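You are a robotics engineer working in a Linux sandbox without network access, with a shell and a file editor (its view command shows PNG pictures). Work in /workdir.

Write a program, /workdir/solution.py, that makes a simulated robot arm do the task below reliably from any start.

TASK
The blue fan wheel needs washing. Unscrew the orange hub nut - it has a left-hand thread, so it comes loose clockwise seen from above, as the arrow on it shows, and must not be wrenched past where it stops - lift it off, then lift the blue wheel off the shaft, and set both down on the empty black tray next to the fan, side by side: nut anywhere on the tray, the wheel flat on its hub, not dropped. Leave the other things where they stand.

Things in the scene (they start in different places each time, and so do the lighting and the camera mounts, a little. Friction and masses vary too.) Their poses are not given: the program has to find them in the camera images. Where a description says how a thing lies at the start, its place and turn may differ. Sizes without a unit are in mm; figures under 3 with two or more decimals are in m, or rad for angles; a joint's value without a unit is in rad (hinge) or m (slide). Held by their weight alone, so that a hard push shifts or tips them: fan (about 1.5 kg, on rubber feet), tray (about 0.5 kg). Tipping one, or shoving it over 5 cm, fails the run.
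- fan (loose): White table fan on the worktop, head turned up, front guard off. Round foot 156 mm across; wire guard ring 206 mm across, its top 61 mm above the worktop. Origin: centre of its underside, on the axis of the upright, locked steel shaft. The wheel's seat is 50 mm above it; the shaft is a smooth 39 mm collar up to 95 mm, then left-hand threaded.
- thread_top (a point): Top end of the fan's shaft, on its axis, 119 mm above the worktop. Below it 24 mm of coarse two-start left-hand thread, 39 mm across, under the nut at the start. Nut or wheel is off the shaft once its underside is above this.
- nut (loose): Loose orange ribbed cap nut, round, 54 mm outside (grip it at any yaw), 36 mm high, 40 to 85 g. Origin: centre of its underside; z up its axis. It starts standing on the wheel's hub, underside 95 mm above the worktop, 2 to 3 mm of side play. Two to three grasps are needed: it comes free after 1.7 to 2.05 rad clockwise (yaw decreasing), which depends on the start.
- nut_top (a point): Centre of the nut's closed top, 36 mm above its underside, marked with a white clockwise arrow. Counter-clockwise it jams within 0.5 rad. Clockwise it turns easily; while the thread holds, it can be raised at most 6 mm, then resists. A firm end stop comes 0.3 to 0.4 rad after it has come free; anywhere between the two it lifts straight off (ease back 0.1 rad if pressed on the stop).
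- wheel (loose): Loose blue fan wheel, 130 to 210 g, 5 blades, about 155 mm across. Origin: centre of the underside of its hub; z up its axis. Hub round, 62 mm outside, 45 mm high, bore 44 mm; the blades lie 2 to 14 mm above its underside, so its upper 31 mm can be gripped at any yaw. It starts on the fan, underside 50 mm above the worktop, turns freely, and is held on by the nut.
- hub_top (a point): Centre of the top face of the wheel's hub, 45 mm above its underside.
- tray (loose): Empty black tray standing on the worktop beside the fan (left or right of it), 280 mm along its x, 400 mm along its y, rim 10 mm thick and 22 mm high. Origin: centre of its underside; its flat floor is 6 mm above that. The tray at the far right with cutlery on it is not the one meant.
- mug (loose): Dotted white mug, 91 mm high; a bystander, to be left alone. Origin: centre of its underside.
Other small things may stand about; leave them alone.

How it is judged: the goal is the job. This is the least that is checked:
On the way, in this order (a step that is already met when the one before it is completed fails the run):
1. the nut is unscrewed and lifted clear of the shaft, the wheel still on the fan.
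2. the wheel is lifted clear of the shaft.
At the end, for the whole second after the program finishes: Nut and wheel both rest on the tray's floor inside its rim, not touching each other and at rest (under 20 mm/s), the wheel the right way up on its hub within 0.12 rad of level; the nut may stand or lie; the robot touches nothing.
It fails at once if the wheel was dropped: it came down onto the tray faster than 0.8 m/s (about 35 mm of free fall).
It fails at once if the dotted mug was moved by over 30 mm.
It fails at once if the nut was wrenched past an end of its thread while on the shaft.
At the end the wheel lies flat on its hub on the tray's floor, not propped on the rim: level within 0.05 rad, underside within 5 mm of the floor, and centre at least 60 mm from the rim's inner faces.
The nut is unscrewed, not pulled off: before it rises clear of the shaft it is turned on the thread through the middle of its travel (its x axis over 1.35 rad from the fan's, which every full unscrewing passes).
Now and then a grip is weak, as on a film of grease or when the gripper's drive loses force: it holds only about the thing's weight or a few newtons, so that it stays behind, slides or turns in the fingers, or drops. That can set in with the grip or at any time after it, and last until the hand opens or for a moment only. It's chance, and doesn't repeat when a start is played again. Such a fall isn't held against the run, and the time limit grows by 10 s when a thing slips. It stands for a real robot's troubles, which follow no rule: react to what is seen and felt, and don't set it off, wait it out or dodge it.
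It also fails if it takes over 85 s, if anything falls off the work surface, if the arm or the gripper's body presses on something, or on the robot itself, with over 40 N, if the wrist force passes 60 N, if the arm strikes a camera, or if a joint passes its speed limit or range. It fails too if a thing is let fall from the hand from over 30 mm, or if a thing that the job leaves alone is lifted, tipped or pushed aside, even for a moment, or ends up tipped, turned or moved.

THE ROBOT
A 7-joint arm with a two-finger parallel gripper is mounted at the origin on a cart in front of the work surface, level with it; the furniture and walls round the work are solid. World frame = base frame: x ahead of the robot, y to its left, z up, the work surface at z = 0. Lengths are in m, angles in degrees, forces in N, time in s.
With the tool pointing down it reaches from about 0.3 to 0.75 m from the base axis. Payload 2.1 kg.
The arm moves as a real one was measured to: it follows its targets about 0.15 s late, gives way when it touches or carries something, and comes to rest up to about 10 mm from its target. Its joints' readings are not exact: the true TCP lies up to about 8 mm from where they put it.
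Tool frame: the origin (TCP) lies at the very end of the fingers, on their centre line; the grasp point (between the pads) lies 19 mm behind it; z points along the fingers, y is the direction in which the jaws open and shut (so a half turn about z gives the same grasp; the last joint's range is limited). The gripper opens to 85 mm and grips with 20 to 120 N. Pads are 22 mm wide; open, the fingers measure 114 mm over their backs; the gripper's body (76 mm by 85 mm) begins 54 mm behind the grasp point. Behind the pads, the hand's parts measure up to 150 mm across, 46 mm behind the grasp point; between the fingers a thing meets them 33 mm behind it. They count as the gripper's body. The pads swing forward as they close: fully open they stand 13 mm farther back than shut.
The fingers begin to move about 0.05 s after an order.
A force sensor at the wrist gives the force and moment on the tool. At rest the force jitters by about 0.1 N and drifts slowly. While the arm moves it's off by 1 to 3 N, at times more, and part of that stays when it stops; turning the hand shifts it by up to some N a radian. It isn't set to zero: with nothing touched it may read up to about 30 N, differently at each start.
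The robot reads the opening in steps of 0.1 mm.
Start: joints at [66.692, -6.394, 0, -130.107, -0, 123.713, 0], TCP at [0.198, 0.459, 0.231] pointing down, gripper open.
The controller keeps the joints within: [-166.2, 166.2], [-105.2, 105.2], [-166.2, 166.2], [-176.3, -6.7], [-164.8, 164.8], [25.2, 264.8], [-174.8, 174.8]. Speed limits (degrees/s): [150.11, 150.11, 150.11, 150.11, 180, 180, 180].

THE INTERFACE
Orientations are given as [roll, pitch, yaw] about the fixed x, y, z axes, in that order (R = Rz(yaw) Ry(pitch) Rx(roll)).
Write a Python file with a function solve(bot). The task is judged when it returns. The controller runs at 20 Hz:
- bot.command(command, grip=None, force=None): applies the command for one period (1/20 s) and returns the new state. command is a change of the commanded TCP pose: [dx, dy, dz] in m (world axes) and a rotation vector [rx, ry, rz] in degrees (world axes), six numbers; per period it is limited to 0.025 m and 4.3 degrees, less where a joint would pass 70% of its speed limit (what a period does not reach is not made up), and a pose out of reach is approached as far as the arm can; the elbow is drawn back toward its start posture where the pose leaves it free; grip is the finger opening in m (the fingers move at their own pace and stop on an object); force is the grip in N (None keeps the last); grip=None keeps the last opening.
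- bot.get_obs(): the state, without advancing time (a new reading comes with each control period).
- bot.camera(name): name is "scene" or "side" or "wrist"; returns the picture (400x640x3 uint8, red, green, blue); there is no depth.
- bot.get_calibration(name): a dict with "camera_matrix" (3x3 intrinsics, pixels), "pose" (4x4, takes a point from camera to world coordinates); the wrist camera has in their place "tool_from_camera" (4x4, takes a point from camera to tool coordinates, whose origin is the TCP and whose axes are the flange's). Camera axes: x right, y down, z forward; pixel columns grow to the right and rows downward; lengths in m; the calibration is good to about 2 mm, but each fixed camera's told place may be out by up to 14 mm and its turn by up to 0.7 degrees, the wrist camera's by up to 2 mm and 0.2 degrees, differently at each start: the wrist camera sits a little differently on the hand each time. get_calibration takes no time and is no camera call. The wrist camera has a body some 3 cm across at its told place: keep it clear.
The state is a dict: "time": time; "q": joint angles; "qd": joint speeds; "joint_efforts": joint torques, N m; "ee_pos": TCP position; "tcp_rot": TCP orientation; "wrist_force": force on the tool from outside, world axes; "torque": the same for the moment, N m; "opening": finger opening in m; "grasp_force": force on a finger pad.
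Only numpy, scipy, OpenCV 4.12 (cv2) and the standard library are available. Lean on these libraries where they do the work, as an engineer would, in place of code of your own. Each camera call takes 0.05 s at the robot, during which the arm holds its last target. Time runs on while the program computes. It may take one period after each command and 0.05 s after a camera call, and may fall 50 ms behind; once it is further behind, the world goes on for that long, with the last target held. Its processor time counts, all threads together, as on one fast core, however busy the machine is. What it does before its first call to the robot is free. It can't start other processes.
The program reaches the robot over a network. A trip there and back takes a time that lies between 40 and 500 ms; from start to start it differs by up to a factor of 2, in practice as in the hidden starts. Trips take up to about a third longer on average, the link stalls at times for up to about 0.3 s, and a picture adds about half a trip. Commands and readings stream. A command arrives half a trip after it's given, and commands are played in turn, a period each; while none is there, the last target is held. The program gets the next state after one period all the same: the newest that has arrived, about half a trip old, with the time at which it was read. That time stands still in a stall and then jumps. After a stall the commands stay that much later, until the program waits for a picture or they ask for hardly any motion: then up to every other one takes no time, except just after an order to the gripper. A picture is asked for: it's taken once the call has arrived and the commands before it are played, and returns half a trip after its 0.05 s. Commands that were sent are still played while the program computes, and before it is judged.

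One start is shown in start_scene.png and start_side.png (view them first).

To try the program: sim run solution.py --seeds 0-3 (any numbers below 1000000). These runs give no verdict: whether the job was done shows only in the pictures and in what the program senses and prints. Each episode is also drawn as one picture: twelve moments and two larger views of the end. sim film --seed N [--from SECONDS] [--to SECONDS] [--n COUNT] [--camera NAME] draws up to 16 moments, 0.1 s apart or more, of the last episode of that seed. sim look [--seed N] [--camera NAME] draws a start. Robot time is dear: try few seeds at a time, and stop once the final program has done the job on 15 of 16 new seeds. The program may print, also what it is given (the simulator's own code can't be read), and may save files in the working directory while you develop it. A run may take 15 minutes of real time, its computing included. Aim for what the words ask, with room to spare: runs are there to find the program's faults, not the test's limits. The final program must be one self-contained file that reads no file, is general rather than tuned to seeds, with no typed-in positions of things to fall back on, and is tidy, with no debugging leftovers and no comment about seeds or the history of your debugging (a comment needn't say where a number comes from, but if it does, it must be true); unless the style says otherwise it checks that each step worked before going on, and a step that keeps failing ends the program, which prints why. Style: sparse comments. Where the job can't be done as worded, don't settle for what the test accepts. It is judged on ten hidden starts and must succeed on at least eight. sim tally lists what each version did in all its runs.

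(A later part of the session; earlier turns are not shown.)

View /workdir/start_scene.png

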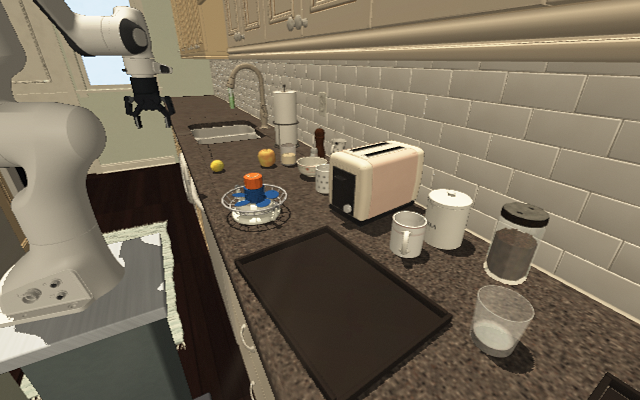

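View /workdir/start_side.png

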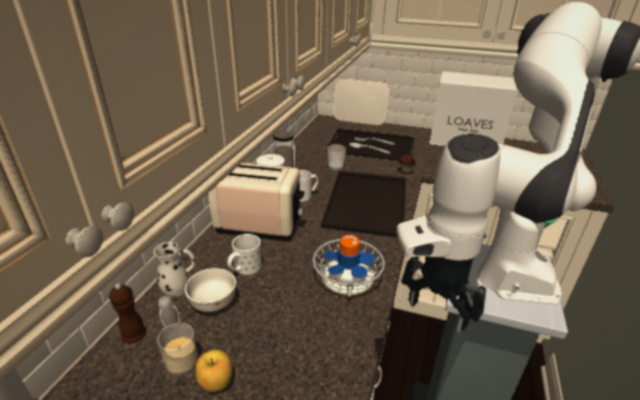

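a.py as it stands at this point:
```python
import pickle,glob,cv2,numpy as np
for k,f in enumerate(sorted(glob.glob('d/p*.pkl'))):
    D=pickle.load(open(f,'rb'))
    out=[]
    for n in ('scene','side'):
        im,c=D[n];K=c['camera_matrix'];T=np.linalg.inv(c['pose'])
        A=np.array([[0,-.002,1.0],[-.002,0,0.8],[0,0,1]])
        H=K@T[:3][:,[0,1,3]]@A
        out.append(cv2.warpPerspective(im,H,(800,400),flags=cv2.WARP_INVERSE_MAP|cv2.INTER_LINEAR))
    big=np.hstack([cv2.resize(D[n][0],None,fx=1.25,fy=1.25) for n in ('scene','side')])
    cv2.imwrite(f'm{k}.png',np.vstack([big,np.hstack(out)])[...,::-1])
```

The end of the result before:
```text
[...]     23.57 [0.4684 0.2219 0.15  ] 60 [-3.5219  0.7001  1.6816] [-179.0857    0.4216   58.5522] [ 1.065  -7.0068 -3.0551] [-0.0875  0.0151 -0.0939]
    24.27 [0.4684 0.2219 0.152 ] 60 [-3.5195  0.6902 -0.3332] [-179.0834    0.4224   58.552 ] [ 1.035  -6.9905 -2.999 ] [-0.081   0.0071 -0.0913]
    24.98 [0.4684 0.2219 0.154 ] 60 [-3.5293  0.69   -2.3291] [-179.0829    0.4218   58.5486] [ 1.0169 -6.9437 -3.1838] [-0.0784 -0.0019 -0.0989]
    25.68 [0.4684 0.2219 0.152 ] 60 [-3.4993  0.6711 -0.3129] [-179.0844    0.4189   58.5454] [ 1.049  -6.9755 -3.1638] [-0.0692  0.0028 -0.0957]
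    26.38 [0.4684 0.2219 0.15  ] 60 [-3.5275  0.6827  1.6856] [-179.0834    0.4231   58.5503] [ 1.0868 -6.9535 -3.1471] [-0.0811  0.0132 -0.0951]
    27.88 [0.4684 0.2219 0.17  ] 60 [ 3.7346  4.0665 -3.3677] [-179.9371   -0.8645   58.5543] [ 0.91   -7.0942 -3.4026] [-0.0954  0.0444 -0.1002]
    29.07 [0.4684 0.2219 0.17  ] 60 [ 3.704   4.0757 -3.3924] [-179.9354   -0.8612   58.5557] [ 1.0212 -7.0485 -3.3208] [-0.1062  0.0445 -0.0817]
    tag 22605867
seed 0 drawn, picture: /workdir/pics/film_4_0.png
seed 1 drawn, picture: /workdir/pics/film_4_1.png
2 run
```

```bash
cd /workdir; cat > show.py <<'E'
import pickle,sys,cv2,numpy as np
D=pickle.load(open(f'd/r{sys.argv[1]}.pkl','rb'))
P=D['pics']
idx=[int(a) for a in sys.argv[2:]] or range(len(P))
ims=[]
for i in idx:
    im=P[i][1][...,::-1].copy(); cv2.putText(im,f"{i} t={P[i][2]['time']:.1f}",(5,20),0,.6,(0,255,0),2); ims.append(im)
while len(ims)%3: ims.append(ims[0]*0)
cv2.imwrite('m.png',np.vstack([np.hstack(ims[i:i+3]) for i in range(0,len(ims),3)]))
E
python3 show.py 20642665 2 3 4 5 6 7 8 9; cp m.png m0.png;python3 show.py 22605867 2 3 4 5 6 7 8 9; python3 -c "import matplotlib"
```

View /workdir/m0.png

View /workdir/m.png

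```text
Traceback (most recent call last):
  File "<string>", line 1, in <module>
    import matplotlib
ModuleNotFoundError: No module named 'matplotlib'
```

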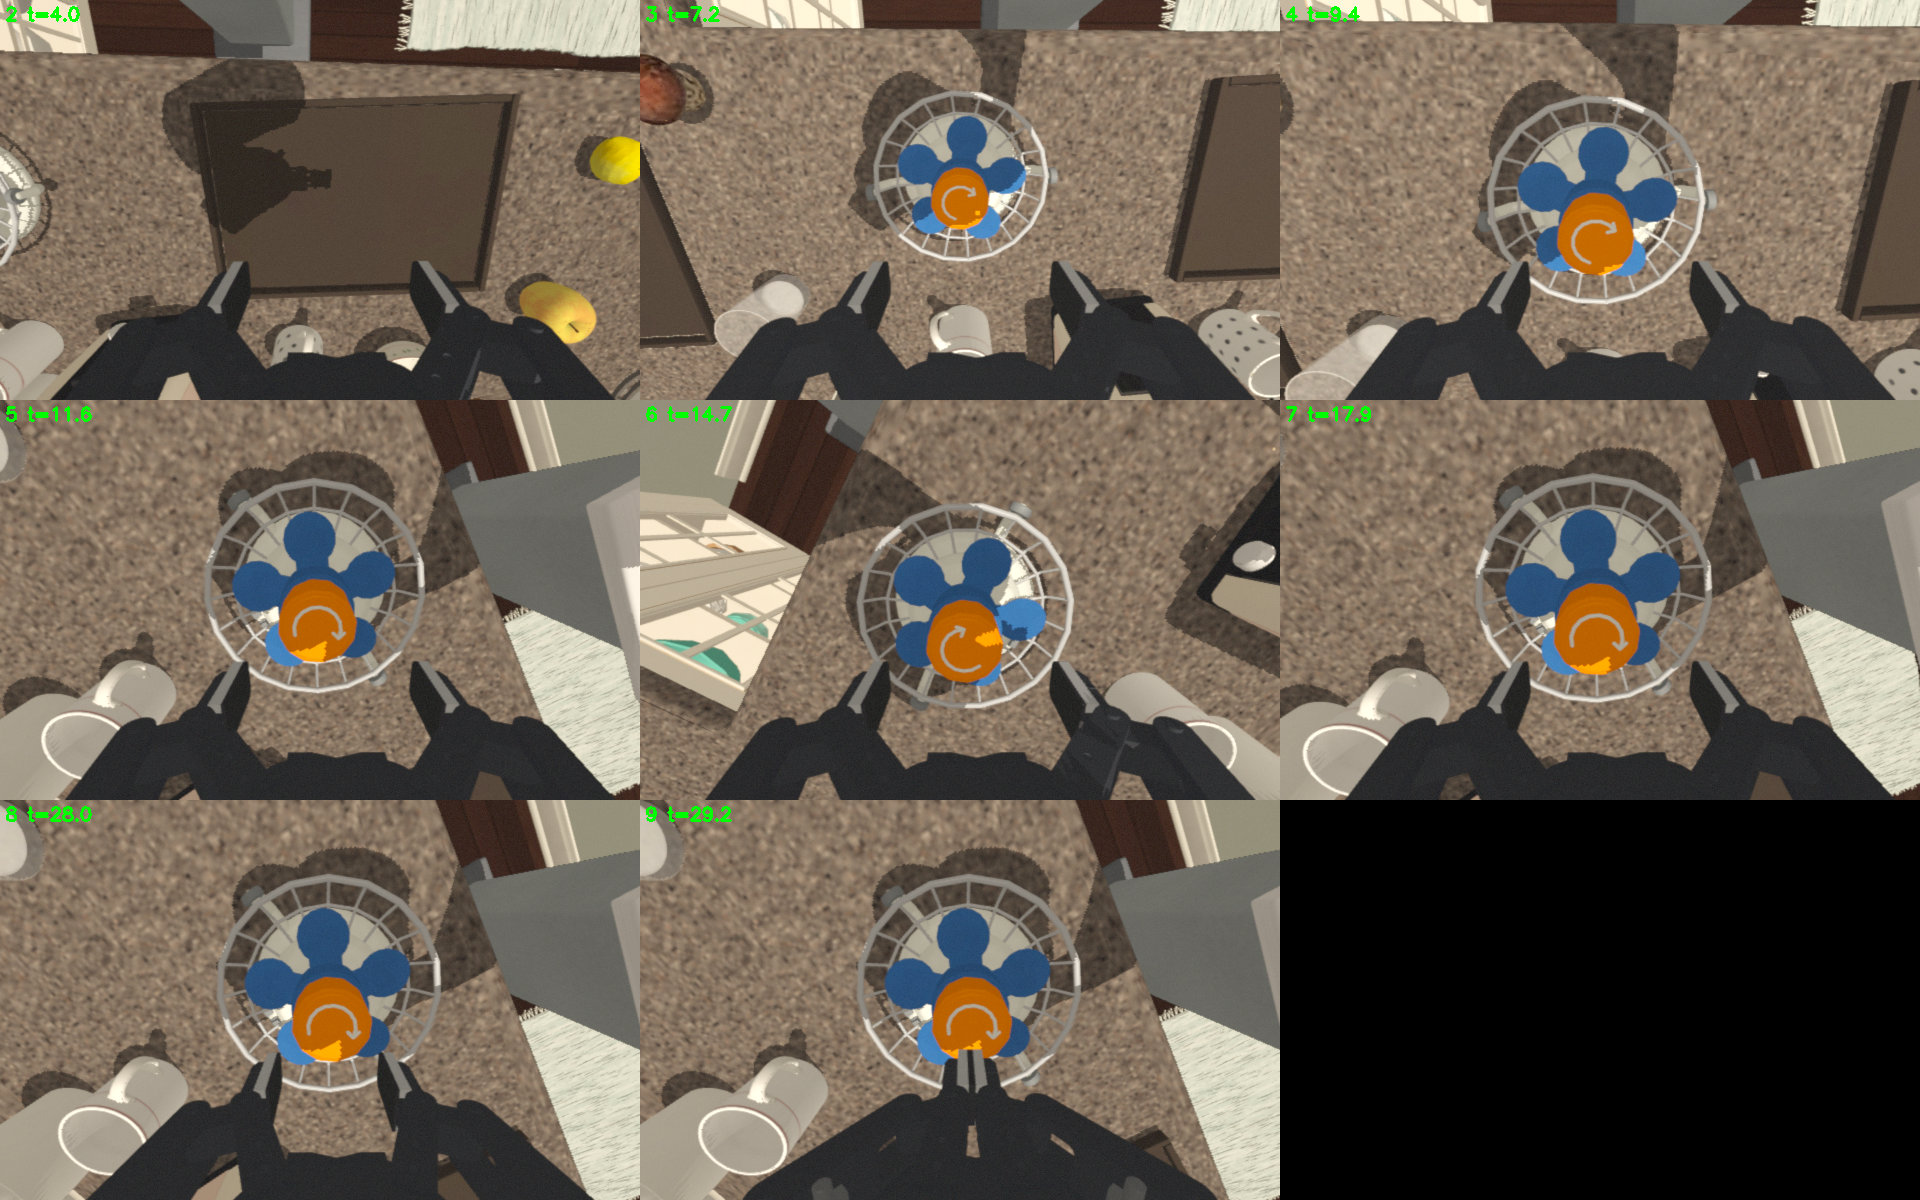

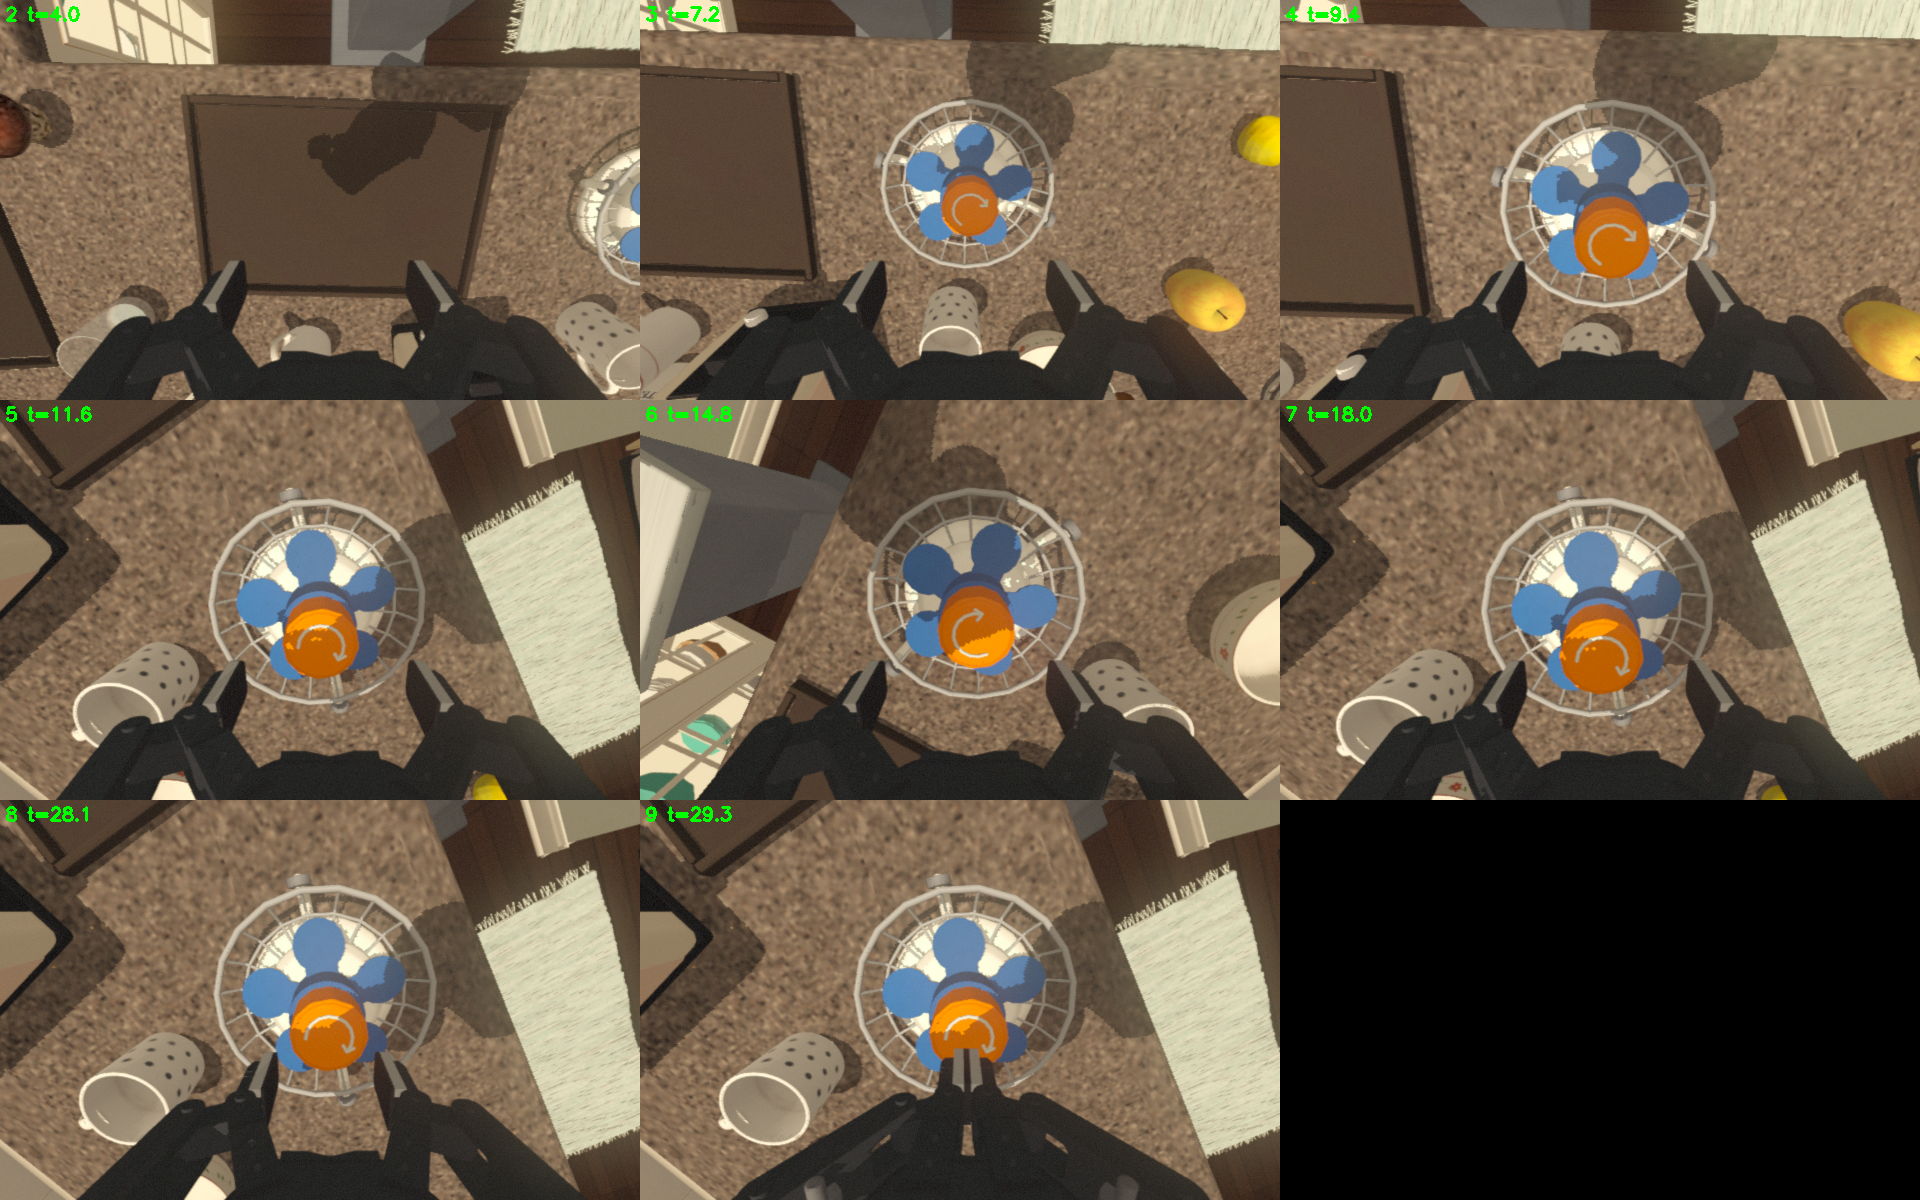

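```bash
cd /workdir; cat > kin.py <<'E'
import numpy as np
from scipy.spatial.transform import Rotation as Rot
DH=[(0,.333,0),(0,0,-90),(0,.316,90),(.0825,0,90),(-.0825,.384,-90),(0,0,90),(.088,0,90)]
def fk(q,L=.107+.1558):
    T=np.eye(4);Z=[];O=[]
    for (a,d,al),t in zip(DH,q):
        ca,sa,c,s=np.cos(np.radians(al)),np.sin(np.radians(al)),np.cos(t),np.sin(t)
        T=T@np.array([[c,-s,0,a],[s*ca,c*ca,-sa,-d*sa],[s*sa,c*sa,ca,d*ca],[0,0,0,1]]);Z.append(T[:3,2]);O.append(T[:3,3])
    p=T[:3,3]+L*T[:3,2];Z=np.array(Z)
    return p,T[:3,:3],np.vstack([np.cross(Z,p-np.array(O)).T,Z.T])
E
cat > a.py <<'E'
import pickle,sys
from kin import *
np.set_printoptions(precision=2,suppress=True,linewidth=200)
D=pickle.load(open('d/r20642665.pkl','rb'))
q0=np.radians([66.692, -6.394, 0, -130.107, -0, 123.713, 0])
o=D['log'][0][3];p,R,J=fk(np.radians(o['q']));print((p-o['ee_pos'])*1e3,Rot.from_matrix(R).as_euler('xyz',degrees=True))
L=.107+.1558+(p-o['ee_pos'])[2];print(L)
P,Rt,_=fk(q0,L);print(P*1e3);q=q0.copy()
for i,(c,g,f,o) in enumerate(D['log']):
    P=P+c[:3];Rt=Rot.from_rotvec(np.radians(c[3:])).as_matrix()@Rt
    for k in range(3):
        p,R,J=fk(q,L);e=np.r_[P-p,Rot.from_matrix(Rt@R.T).as_rotvec()];Jp=np.linalg.pinv(J)
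        q=q+Jp@e+(np.eye(7)-Jp@J)@(q0-q)*.03
    if i%6==0: print(i,round(o['time'],2),np.degrees(q)-o['q'],o['q'],o['qd'].round(0))
E
python3 a.py
```

```text
[ 0.   0.  17.6] [-180.      0.02   66.69]
0.28039999916609587
[197.84 459.2  231.32]
0 0.37 [-0.02  0.01 -0.02  0.02 -0.    0.01  0.04] [  66.69   -6.43   -0.   -130.16    0.    123.71   -0.  ] [-0. -0. -0. -0. -0. -0.  0.]
6 0.67 [-1.05 -1.05 -0.76 -1.09 -0.14  0.06  1.7 ] [  66.68   -6.44   -0.12 -130.17    0.    123.71   -0.  ] [-0.  0. -2. -0. -0.  0.  0.]
12 0.97 [-2.11 -2.95 -1.29 -2.61 -0.55  0.1   4.42] [  65.32   -6.55   -1.47 -130.69    0.    123.7     0.86] [-8. -2. -6. -4. -0.  0.  7.]
18 1.27 [-2.83 -3.14 -1.89 -2.67 -1.28 -0.    6.12] [  62.47   -8.36   -3.45 -132.49    0.    123.71    3.88] [-11.  -8.  -7.  -7.  -0.   0.  13.]
24 1.57 [-2.98 -2.21 -2.39 -1.6  -1.77 -0.22  7.01] [  58.35  -10.38   -5.89 -134.38   -0.38  123.71    8.12] [-16.  -5.  -8.  -5.  -2.  -0.  16.]
30 1.87 [-2.33 -1.02 -2.94 -0.27 -1.79 -0.5   7.11] [  53.45  -11.38   -8.34 -135.14   -1.09  123.71   12.99] [-17.  -1.  -8.  -0.  -2.   0.  16.]
36 2.17 [-0.8   0.32 -3.6   1.34 -1.66 -0.79  6.65] [  48.41  -11.45  -10.45 -135.1    -1.54  123.71   17.73] [-16.   0.  -6.   1.  -1.   0.  15.]
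42 2.47 [ 1.38  1.86 -4.33  2.46 -1.53 -1.06  5.53] [  43.96  -11.43  -11.9  -134.34   -1.63  123.71   21.95] [-13.   1.  -3.   3.   0.   0.  13.]
48 2.77 [ 3.94  1.53 -4.97  2.08 -1.43 -1.21  3.75] [  40.55  -10.23  -12.38 -132.93   -1.63  123.71   25.14] [-9.  6.  0.  5. -0.  0.  8.]
54 3.07 [ 5.5   0.49 -5.15  1.11 -1.46 -1.22  2.3 ] [  39.11   -9.17  -12.37 -131.93   -1.63  123.71   26.65] [-1.  1.  1.  1.  0.  0.  2.]
60 3.37 [ 6.38  0.45 -6.15  1.08 -1.47 -1.22  1.99] [  38.32   -9.13  -11.45 -131.9    -1.63  123.71   26.96] [-4.  0.  4. -0.  0. -0.  0.]
66 3.67 [ 7.53  0.45 -7.23  1.08 -1.48 -1.22  2.  ] [  37.22   -9.14  -10.41 -131.9    -1.63  123.71   26.96] [-4. -0.  3. -0.  0. -0.  0.]
72 4.16 [ 8.5  -0.12 -8.96  0.56 -1.74 -1.18  1.41] [  35.88   -9.1    -9.08 -131.9    -1.63  123.7    26.96] [-1.  0.  1.  0.  0. -0. -0.]
78 4.46 [  7.12  -3.41 -11.78  -2.48  -3.6   -0.94  -2.71] [  34.32   -9.1    -9.   -131.95   -1.63  123.55   26.64] [-14.   0.  -0.  -2.  -0.  -2.  -8.]
84 4.76 [  6.94  -5.7  -14.41  -3.48  -5.99  -0.87  -4.89] [  29.27  -10.44  -11.34 -133.79   -2.23  123.26   20.68] [-19. -11. -14. -10.  -6.  -1. -28.]
90 5.06 [  7.48  -3.24 -16.5   -0.45  -6.44  -1.06  -6.55] [  23.09  -13.7   -16.11 -136.45   -4.24  123.11   11.37] [-23.  -7. -19.  -5.  -7.   0. -36.]
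96 5.36 [ 10.77   0.74 -18.61   3.76  -4.61  -1.14  -7.  ] [  15.89  -14.31  -21.78 -136.57   -5.71  123.11   -0.42] [-23.   0. -18.   3.  -2.  -0. -40.]
102 5.66 [ 15.08   4.82 -20.48   6.29  -0.64  -1.23  -6.78] [   9.47  -12.32  -26.48 -133.46   -5.81  123.11  -11.97] [-20.  16. -12.  16.   0.   0. -35.]
108 5.96 [ 18.72   3.39 -21.01   4.34   1.53  -1.5   -4.13] [   4.1    -6.6   -28.36 -128.07   -4.39  123.11  -20.88] [-16.  18.  -1.  17.   9.   0. -24.]
114 6.26 [ 21.31   0.02 -20.99   1.28  -0.13  -1.51  -0.23] [   0.86   -3.09  -27.84 -124.92   -2.58  123.11  -24.97] [-8.  4.  8.  3.  2.  0. -3.]
120 6.56 [ 23.38  -0.14 -23.38   1.13  -0.25  -1.51  -0.19] [  -1.58   -2.9   -25.09 -124.78   -2.43  123.11  -25.04] [-9. -0.  8. -0.  0. -0.  0.]
126 6.86 [ 25.72  -0.13 -25.62   1.13  -0.35  -1.51  -0.11] [  -4.14   -2.9   -22.64 -124.78   -2.31  123.11  -25.14] [-8. -0.  8. -0.  0.  0. -0.]
132 7.34 [ 28.65   0.23 -28.6    0.77  -0.17  -0.89  -0.25] [  -7.22   -2.87  -19.58 -124.78   -2.16  123.11  -25.23] [-2.  0.  2. -0.  0. -0. -0.]
138 7.64 [ 29.45   2.12 -29.78  -1.12   1.81   2.8   -1.73] [  -8.5    -2.22  -18.35 -124.86   -1.9   123.11  -25.41] [-6.  6.  6. -2.  2. -0. -1.]
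144 7.94 [ 30.06   2.98 -30.58  -1.6    4.3    4.74  -3.55] [ -10.33    0.27  -16.64 -126.26   -1.18  125.29  -25.91] [-6. 10.  6. -7.  3. 14. -2.]
150 8.24 [ 30.52   1.84 -30.99  -0.62   4.86   2.41  -3.96] [ -12.04    2.7   -15.03 -127.84   -0.5   129.12  -26.39] [-5.  6.  5. -3.  2.  9. -1.]
156 8.54 [ 31.36   1.2  -31.8   -0.34   4.63   1.37  -3.8 ] [ -13.53    3.29  -13.57 -128.12   -0.37  130.16  -26.48] [-5. -0.  5.  0. -0.  1. -0.]
162 8.84 [ 32.31   1.17 -32.74  -0.34   4.58   1.33  -3.76] [ -14.83    3.28  -12.27 -128.12   -0.37  130.21  -26.48] [-4.  0.  4.  0.  0.  0. -0.]
168 9.14 [ 33.28   1.16 -33.72  -0.34   4.55   1.32  -3.74] [ -15.99    3.28  -11.1  -128.12   -0.37  130.22  -26.48] [-4.  0.  4. -0. -0.  0. -0.]
174 9.62 [ 33.91   1.12 -34.34  -0.34   4.47   1.31 -12.77] [ -17.19    3.28   -9.9  -128.12   -0.37  130.23  -26.76] [-2. -0.  2. -0.  0.  0. -9.]
180 9.93 [ 33.73   1.02 -34.17  -0.35   4.29   1.31 -25.87] [ -18.26    3.28   -8.8  -128.12   -0.37  130.24  -38.64] [ -5.   0.   5.  -0.   0.  -0. -69.]
186 10.22 [ 34.19   0.95 -34.58  -0.35   4.16   1.31 -23.8 ] [ -19.7     3.29   -7.4  -128.12   -0.37  130.25  -62.49] [ -5.  -0.   5.  -0.   0.  -0. -82.]
192 10.53 [ 35.26   0.95 -35.64  -0.35   4.15   1.31  -8.21] [ -20.87    3.29   -6.24 -128.12   -0.37  130.25  -81.71] [ -3.   0.   3.   0.   0.  -0. -35.]
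198 10.82 [ 35.9    0.95 -36.32  -0.35   4.15   1.31  -4.48] [ -21.48    3.28   -5.59 -128.12   -0.37  130.25  -85.44] [-2.  0.  2. -0.  0.  0. -2.]
204 11.12 [ 36.39   0.95 -36.81  -0.35   4.15   1.31  -4.23] [ -21.94    3.28   -5.13 -128.12   -0.37  130.25  -85.69] [-1. -0.  2.  0.  0. -0. -0.]
210 11.6 [ 37.04   0.95 -37.46  -0.35   4.15   1.31  -4.  ] [ -22.57    3.28   -4.49 -128.12   -0.37  130.25  -85.71] [-1. -0.  1.  0. -0.  0.  0.]
216 11.9 [ 37.66   0.99 -38.03  -0.35   4.21   1.31   5.26] [ -22.76    3.28   -4.37 -128.12   -0.37  130.25  -85.49] [-1.  0.  0. -0. -0.  0.  9.]
222 12.2 [ 38.69   1.05 -39.01  -0.34   4.34   1.3   15.33] [ -22.87    3.28   -4.31 -128.12   -0.37  130.25  -75.6 ] [ 0.  0.  0. -0.  0.  0. 54.]
228 12.5 [ 39.89   1.14 -40.23  -0.34   4.51   1.28  20.61] [ -22.88    3.29   -4.3  -128.12   -0.37  130.26  -55.29] [ 0. -0.  0.  0.  0.  0. 79.]
234 12.8 [ 41.16   1.24 -41.52  -0.34   4.7    1.26  21.93] [ -22.87    3.28   -4.3  -128.12   -0.37  130.27  -30.22] [ 0. -0. -0.  0.  0. -0. 86.]
240 13.1 [ 42.29   1.33 -42.66  -0.34   4.88   1.25  18.82] [ -22.88    3.28   -4.3  -128.12   -0.37  130.27   -4.76] [-0. -0. -0.  0. -0.  0. 82.]
246 13.4 [ 42.99   1.4  -43.37  -0.33   4.99   1.24  10.77] [ -22.88    3.28   -4.3  -128.12   -0.37  130.27   16.78] [ 0. -0.  0.  0.  0. -0. 59.]
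252 13.7 [ 43.07   1.4  -43.45  -0.33   5.     1.24   0.4 ] [ -22.87    3.28   -4.3  -128.12   -0.37  130.27   29.06] [ 0. -0.  0.  0. -0. -0. 20.]
258 14.0 [ 43.05   1.4  -43.43  -0.33   5.     1.24  -1.77] [ -22.88    3.28   -4.3  -128.12   -0.37  130.27   31.23] [ 0.  0. -0.  0. -0.  0.  2.]
264 14.3 [ 43.04   1.4  -43.42  -0.34   5.     1.24  -1.93] [ -22.88    3.28   -4.3  -128.11   -0.37  130.27   31.39] [-0.  0.  0. -0. -0. -0.  0.]
270 14.79 [ 43.43   1.4  -43.82  -0.34   5.     1.25  -2.17] [ -23.29    3.28   -3.88 -128.12   -0.37  130.27   31.41] [-1. -0.  1.  0. -0.  0.  0.]
276 15.09 [ 42.98   1.56 -43.43  -0.42   5.12   1.47 -11.57] [ -23.42    3.28   -3.69 -128.12   -0.37  130.27   31.21] [-1.  0.  2.  0.  0.  0. -9.]
282 15.39 [ 42.21   1.87 -42.71  -0.55   5.37   1.92 -22.05] [ -23.9     3.29   -3.15 -128.15   -0.37  130.28   21.47] [ -2.   0.   2.  -1.   0.   0. -50.]
288 15.69 [ 41.28   2.14 -41.74  -0.45   5.64   2.06 -28.16] [ -24.68    3.41   -2.39 -128.47   -0.37  130.73    1.67] [ -3.   1.   3.  -1.  -0.   2. -79.]
294 15.99 [ 40.32   2.1  -40.75  -0.44   5.86   1.99 -29.86] [ -25.59    3.84   -1.5  -128.69   -0.37  131.41  -23.32] [ -3.   1.   3.  -1.   0.   2. -86.]
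300 16.29 [ 39.54   2.01 -39.95  -0.41   6.01   1.89 -26.97] [ -26.49    4.24   -0.59 -128.9    -0.37  132.03  -48.78] [ -3.   1.   3.  -1.  -0.   2. -82.]
306 16.59 [ 39.21   1.86 -39.61  -0.35   6.07   1.72 -18.88] [ -27.25    4.58    0.17 -129.06   -0.37  132.51  -70.48] [ -2.   1.   2.  -0.  -0.   1. -60.]
312 16.89 [ 39.37   1.7  -39.76  -0.29   6.07   1.52  -8.21] [ -27.62    4.76    0.54 -129.13   -0.37  132.76  -83.07] [ -0.   0.   0.  -0.  -0.   0. -21.]
318 17.19 [ 39.34   1.68 -39.73  -0.29   6.06   1.51  -5.88] [ -27.63    4.77    0.55 -129.13   -0.37  132.78  -85.39] [-0.  0. -0.  0. -0. -0. -2.]
324 17.49 [ 39.32   1.68 -39.72  -0.29   6.05   1.51  -5.71] [ -27.63    4.77    0.55 -129.13   -0.37  132.78  -85.56] [-0.  0.  0.  0. -0. -0. -0.]
330 17.98 [ 39.29   1.84 -39.65  -0.11   6.19   1.45  -5.73] [ -27.62    4.77    0.55 -129.13   -0.37  132.78  -85.59] [-0. -0.  0. -0. -0.  0.  0.]
336 18.27 [ 39.14   1.98 -39.46   0.08   6.3    1.29  -5.76] [ -27.63    4.79    0.55 -129.13   -0.37  132.89  -85.58] [ 0.  0.  0. -0.  0.  0. -0.]
342 18.57 [ 39.06   1.95 -39.38   0.08   6.28   1.25  -5.75] [ -27.62    4.82    0.55 -129.13   -0.37  132.93  -85.58] [-0.  0. -0.  0.  0.  0. -0.]
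348 18.88 [ 38.89   2.26 -39.14   0.44   6.52   1.1   -5.81] [ -27.63    4.82    0.55 -129.13   -0.37  132.97  -85.59] [-0.  0.  0. -0.  0.  1.  0.]
354 19.18 [ 38.78   2.19 -39.06   0.44   6.49   0.98  -5.79] [ -27.62    4.88    0.58 -129.13   -0.37  133.09  -85.59] [-0. -0. -0.  0.  0.  0. -0.]
360 19.48 [ 38.81   1.86 -39.15   0.07   6.23   1.08  -5.71] [ -27.63    4.88    0.58 -129.13   -0.37  133.1   -85.58] [ 0.  0.  0. -0.  0. -0. -0.]
366 19.77 [ 38.89   1.87 -39.24   0.07   6.24   1.08  -5.72] [ -27.63    4.88    0.58 -129.13   -0.37  133.1   -85.59] [ 0. -0. -0.  0.  0.  0.  0.]
372 20.07 [ 38.95   1.71 -39.34  -0.11   6.12   1.14  -5.68] [ -27.63    4.88    0.58 -129.13   -0.37  133.1   -85.58] [-0. -0. -0.  0.  0. -0. -0.]
378 20.38 [ 39.13   1.55 -39.55  -0.29   6.01   1.19  -5.66] [ -27.63    4.88    0.58 -129.13   -0.36  133.1   -85.59] [-0.  0. -0.  0. -0. -0. -0.]
384 20.68 [ 39.21   1.56 -39.63  -0.29   6.03   1.19  -5.66] [ -27.62    4.88    0.58 -129.13   -0.37  133.1   -85.59] [ 0.  0. -0.  0.  0.  0.  0.]
390 20.98 [ 39.47   1.39 -39.69  -0.47   5.89   1.24  -5.37] [ -27.62    4.88    0.58 -129.14   -0.37  133.1   -85.59] [-0. -0. -0. -0. -0. -0. -0.]
396 21.27 [ 39.55   1.39 -39.76  -0.4    5.91   1.24  -5.38] [ -27.62    4.88    0.58 -129.21   -0.37  133.1   -85.6 ] [ 0. -0.  0. -0.  0. -0. -0.]
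402 21.57 [ 39.77   1.22 -39.79  -0.59   5.76   1.29  -5.09] [ -27.63    4.88    0.58 -129.2    -0.37  133.1   -85.59] [-0. -0. -0.  0.  0. -0.  0.]
408 21.88 [ 39.71   1.22 -39.87  -0.52   5.78   1.3   -5.1 ] [ -27.47    4.88    0.58 -129.27   -0.37  133.1   -85.59] [ 0. -0. -0. -0. -0.  0. -0.]
414 22.18 [ 39.67   1.32 -39.94  -0.42   5.86   1.27  -5.26] [ -27.47    4.88    0.58 -129.27   -0.37  133.1   -85.59] [ 0. -0. -0.  0.  0.  0. -0.]
420 22.48 [ 39.53   1.41 -39.91  -0.33   5.94   1.24  -5.4 ] [ -27.47    4.88    0.58 -129.27   -0.37  133.1   -85.59] [-0.  0.  0.  0.  0.  0. -0.]
426 22.77 [ 39.5    1.41 -39.88  -0.33   5.93   1.24  -5.4 ] [ -27.47    4.88    0.58 -129.27   -0.37  133.1   -85.59] [-0.  0.  0.  0. -0.  0.  0.]
432 23.07 [ 39.27   1.58 -39.85  -0.14   6.08   1.18  -5.69] [ -27.47    4.88    0.57 -129.27   -0.37  133.1   -85.59] [ 0.  0. -0. -0.  0. -0. -0.]
438 23.38 [ 39.21   1.57 -39.68  -0.14   6.06   1.19  -5.68] [ -27.47    4.88    0.47 -129.27   -0.37  133.1   -85.6 ] [ 0.  0. -0.  0. -0.  0.  0.]
444 23.68 [ 39.27   1.33 -39.74  -0.06   5.84   0.92  -5.52] [ -27.47    4.88    0.47 -129.27   -0.37  133.1   -85.6 ] [-0. -0.  0. -0.  0. -0. -0.]
450 23.98 [ 39.34   1.34 -39.82  -0.06   5.85   0.92  -5.53] [ -27.47    4.88    0.47 -129.27   -0.37  133.1   -85.6 ] [-0. -0.  0.  0.  0.  0.  0.]
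456 24.27 [ 39.41   1.22 -39.89  -0.01   5.74   0.78  -5.45] [ -27.47    4.88    0.47 -129.28   -0.37  133.1   -85.6 ] [ 0. -0.  0.  0.  0. -0. -0.]
462 24.57 [ 39.56   1.11 -40.05  -0.07   5.65   0.65  -5.39] [ -27.47    4.88    0.47 -129.17   -0.37  133.1   -85.6 ] [-0. -0. -0.  1. -0. -0.  0.]
468 24.88 [ 39.63   1.12 -40.12  -0.12   5.67   0.65  -5.4 ] [ -27.47    4.88    0.47 -129.12   -0.37  133.1   -85.6 ] [-0.  0. -0.  0. -0. -0.  0.]
474 25.18 [ 39.54   1.36 -40.02  -0.21   5.89   0.91  -5.56] [ -27.47    4.88    0.47 -129.12   -0.37  133.1   -85.6 ] [ 0.  0.  0. -0. -0. -0. -0.]
480 25.48 [ 39.48   1.35 -39.96  -0.21   5.88   0.91  -5.55] [ -27.47    4.88    0.47 -129.12   -0.37  133.1   -85.6 ] [-0. -0. -0.  0. -0. -0. -0.]
486 25.77 [ 39.36   1.59 -39.83  -0.29   6.1    1.18  -5.7 ] [ -27.47    4.88    0.47 -129.12   -0.37  133.1   -85.6 ] [ 0. -0.  0.  0.  0. -0. -0.]
492 26.07 [ 39.25   1.58 -39.72  -0.29   6.08   1.18  -5.69] [ -27.47    4.88    0.47 -129.13   -0.37  133.1   -85.6 ] [-0. -0. -0.  0.  0. -0. -0.]
498 26.38 [ 39.21   1.51 -39.69  -0.27   6.     1.11  -5.63] [ -27.47    4.88    0.47 -129.13   -0.37  133.1   -85.6 ] [-0.  0. -0.  0. -0. -0. -0.]
504 26.68 [ 39.98  -0.26 -40.46   0.43   4.37  -0.94  -4.48] [ -27.47    4.88    0.47 -129.12   -0.37  133.1   -85.6 ] [-0.  0. -0.  1.  0. -0. -0.]
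510 26.92 [ 40.9   -0.32 -41.39   0.02   4.02  -1.54  -4.23] [ -27.47    4.49    0.47 -128.48   -0.37  133.1   -85.6 ] [-0. -4.  0.  2.  0.  0. -0.]
516 27.27 [ 41.39   0.41 -41.88  -0.05   4.09  -1.31  -4.28] [ -27.47    3.79    0.47 -128.42   -0.37  132.87  -85.6 ] [ 0.  0. -0.  0.  0. -0. -0.]
522 27.57 [ 41.65   0.43 -42.14  -0.05   4.12  -1.3   -4.3 ] [ -27.47    3.79    0.47 -128.41   -0.37  132.86  -85.6 ] [ 0.  0.  0. -0.  0.  0.  0.]
528 28.07 [ 41.78   0.43 -42.27  -0.05   4.14  -1.31  -4.32] [ -27.47    3.79    0.47 -128.42   -0.37  132.86  -85.6 ] [-0.  0. -0.  0. -0.  0.  0.]
534 28.37 [ 41.85   0.44 -42.35  -0.05   4.15  -1.3   -4.33] [ -27.47    3.79    0.47 -128.42   -0.37  132.86  -85.6 ] [ 0.  0. -0.  0. -0. -0. -0.]
540 28.67 [ 41.89   0.44 -42.39  -0.05   4.15  -1.31  -4.33] [ -27.46    3.79    0.47 -128.42   -0.37  132.86  -85.6 ] [ 0.  0.  0.  0.  0. -0.  0.]
546 28.97 [ 41.91   0.45 -42.41  -0.05   4.15  -1.31  -4.33] [ -27.47    3.79    0.47 -128.42   -0.37  132.86  -85.6 ] [-0.  0.  0. -0.  0.  0. -0.]
```

```bash
cd /workdir; for s in 6 7 8 9 10 11 12 13 14 15 16 17; do sim look --seed $s --camera side >/dev/null; done; python3 -c "
import cv2,numpy as np,glob,os
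f=sorted(glob.glob('pics/look_*.png'),key=os.path.getmtime)[-12:]
ims=[cv2.imread(i) for i in f]
cv2.imwrite('m.png',np.vstack([np.hstack(ims[i:i+3]) for i in (0,3,6,9)]))
import pickle
o=[]
for t in ('20642665','22605867'):
  D=pickle.load(open(f'd/r{t}.pkl','rb'))
  im=D['pics'][4][1]; h=cv2.cvtColor(im,cv2.COLOR_RGB2HSV)
  o.append(cv2.resize(im[100:300,220:420,::-1],None,fx=4,fy=4,interpolation=cv2.INTER_CUBIC))
  print(h[190:285:5,335].tolist()); print(h[115:200:6,325].tolist())
  h=cv2.cvtColor(D['pics'][2 if t[1]=='0' else 3][1],cv2.COLOR_RGB2HSV); print('apple',h[280:330:5,555].tolist())
cv2.imwrite('m0.png',np.hstack(o))
"
```

View /workdir/m.png

View /workdir/m0.png

```text
[[106, 152, 119], [105, 165, 124], [15, 237, 182], [16, 255, 185], [16, 255, 196], [16, 255, 199], [16, 255, 199], [14, 81, 190], [20, 39, 184], [16, 255, 199], [16, 255, 198], [17, 255, 200], [16, 255, 198], [16, 255, 199], [16, 255, 198], [20, 255, 255], [134, 56, 190], [150, 10, 133], [14, 69, 141]]
[[16, 59, 95], [16, 64, 95], [106, 108, 125], [105, 170, 129], [106, 160, 126], [106, 168, 126], [104, 165, 122], [105, 155, 125], [105, 166, 123], [106, 163, 125], [105, 174, 123], [104, 180, 115], [106, 159, 117], [116, 84, 121], [16, 255, 186]]
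apple [[12, 79, 126], [24, 172, 150], [23, 167, 154], [22, 168, 156], [20, 168, 165], [21, 166, 181], [22, 167, 197], [21, 166, 214], [23, 166, 226], [23, 163, 236]]
[[112, 59, 100], [109, 78, 121], [12, 190, 169], [12, 195, 170], [15, 220, 202], [14, 215, 203], [15, 226, 201], [21, 59, 186], [15, 241, 200], [16, 255, 201], [15, 235, 202], [16, 255, 199], [16, 255, 200], [16, 255, 199], [16, 255, 200], [16, 255, 201], [16, 255, 201], [15, 255, 193], [15, 89, 154]]
[[16, 86, 113], [16, 81, 158], [21, 45, 152], [20, 53, 204], [108, 82, 127], [109, 91, 140], [105, 117, 183], [105, 118, 183], [105, 114, 183], [106, 75, 125], [107, 82, 124], [108, 80, 124], [112, 63, 105], [107, 82, 122], [12, 198, 169]]
apple [[21, 182, 153], [19, 179, 161], [18, 188, 171], [20, 191, 194], [20, 189, 209], [20, 185, 221], [22, 187, 230], [20, 188, 233], [19, 183, 228], [19, 181, 213]]
```

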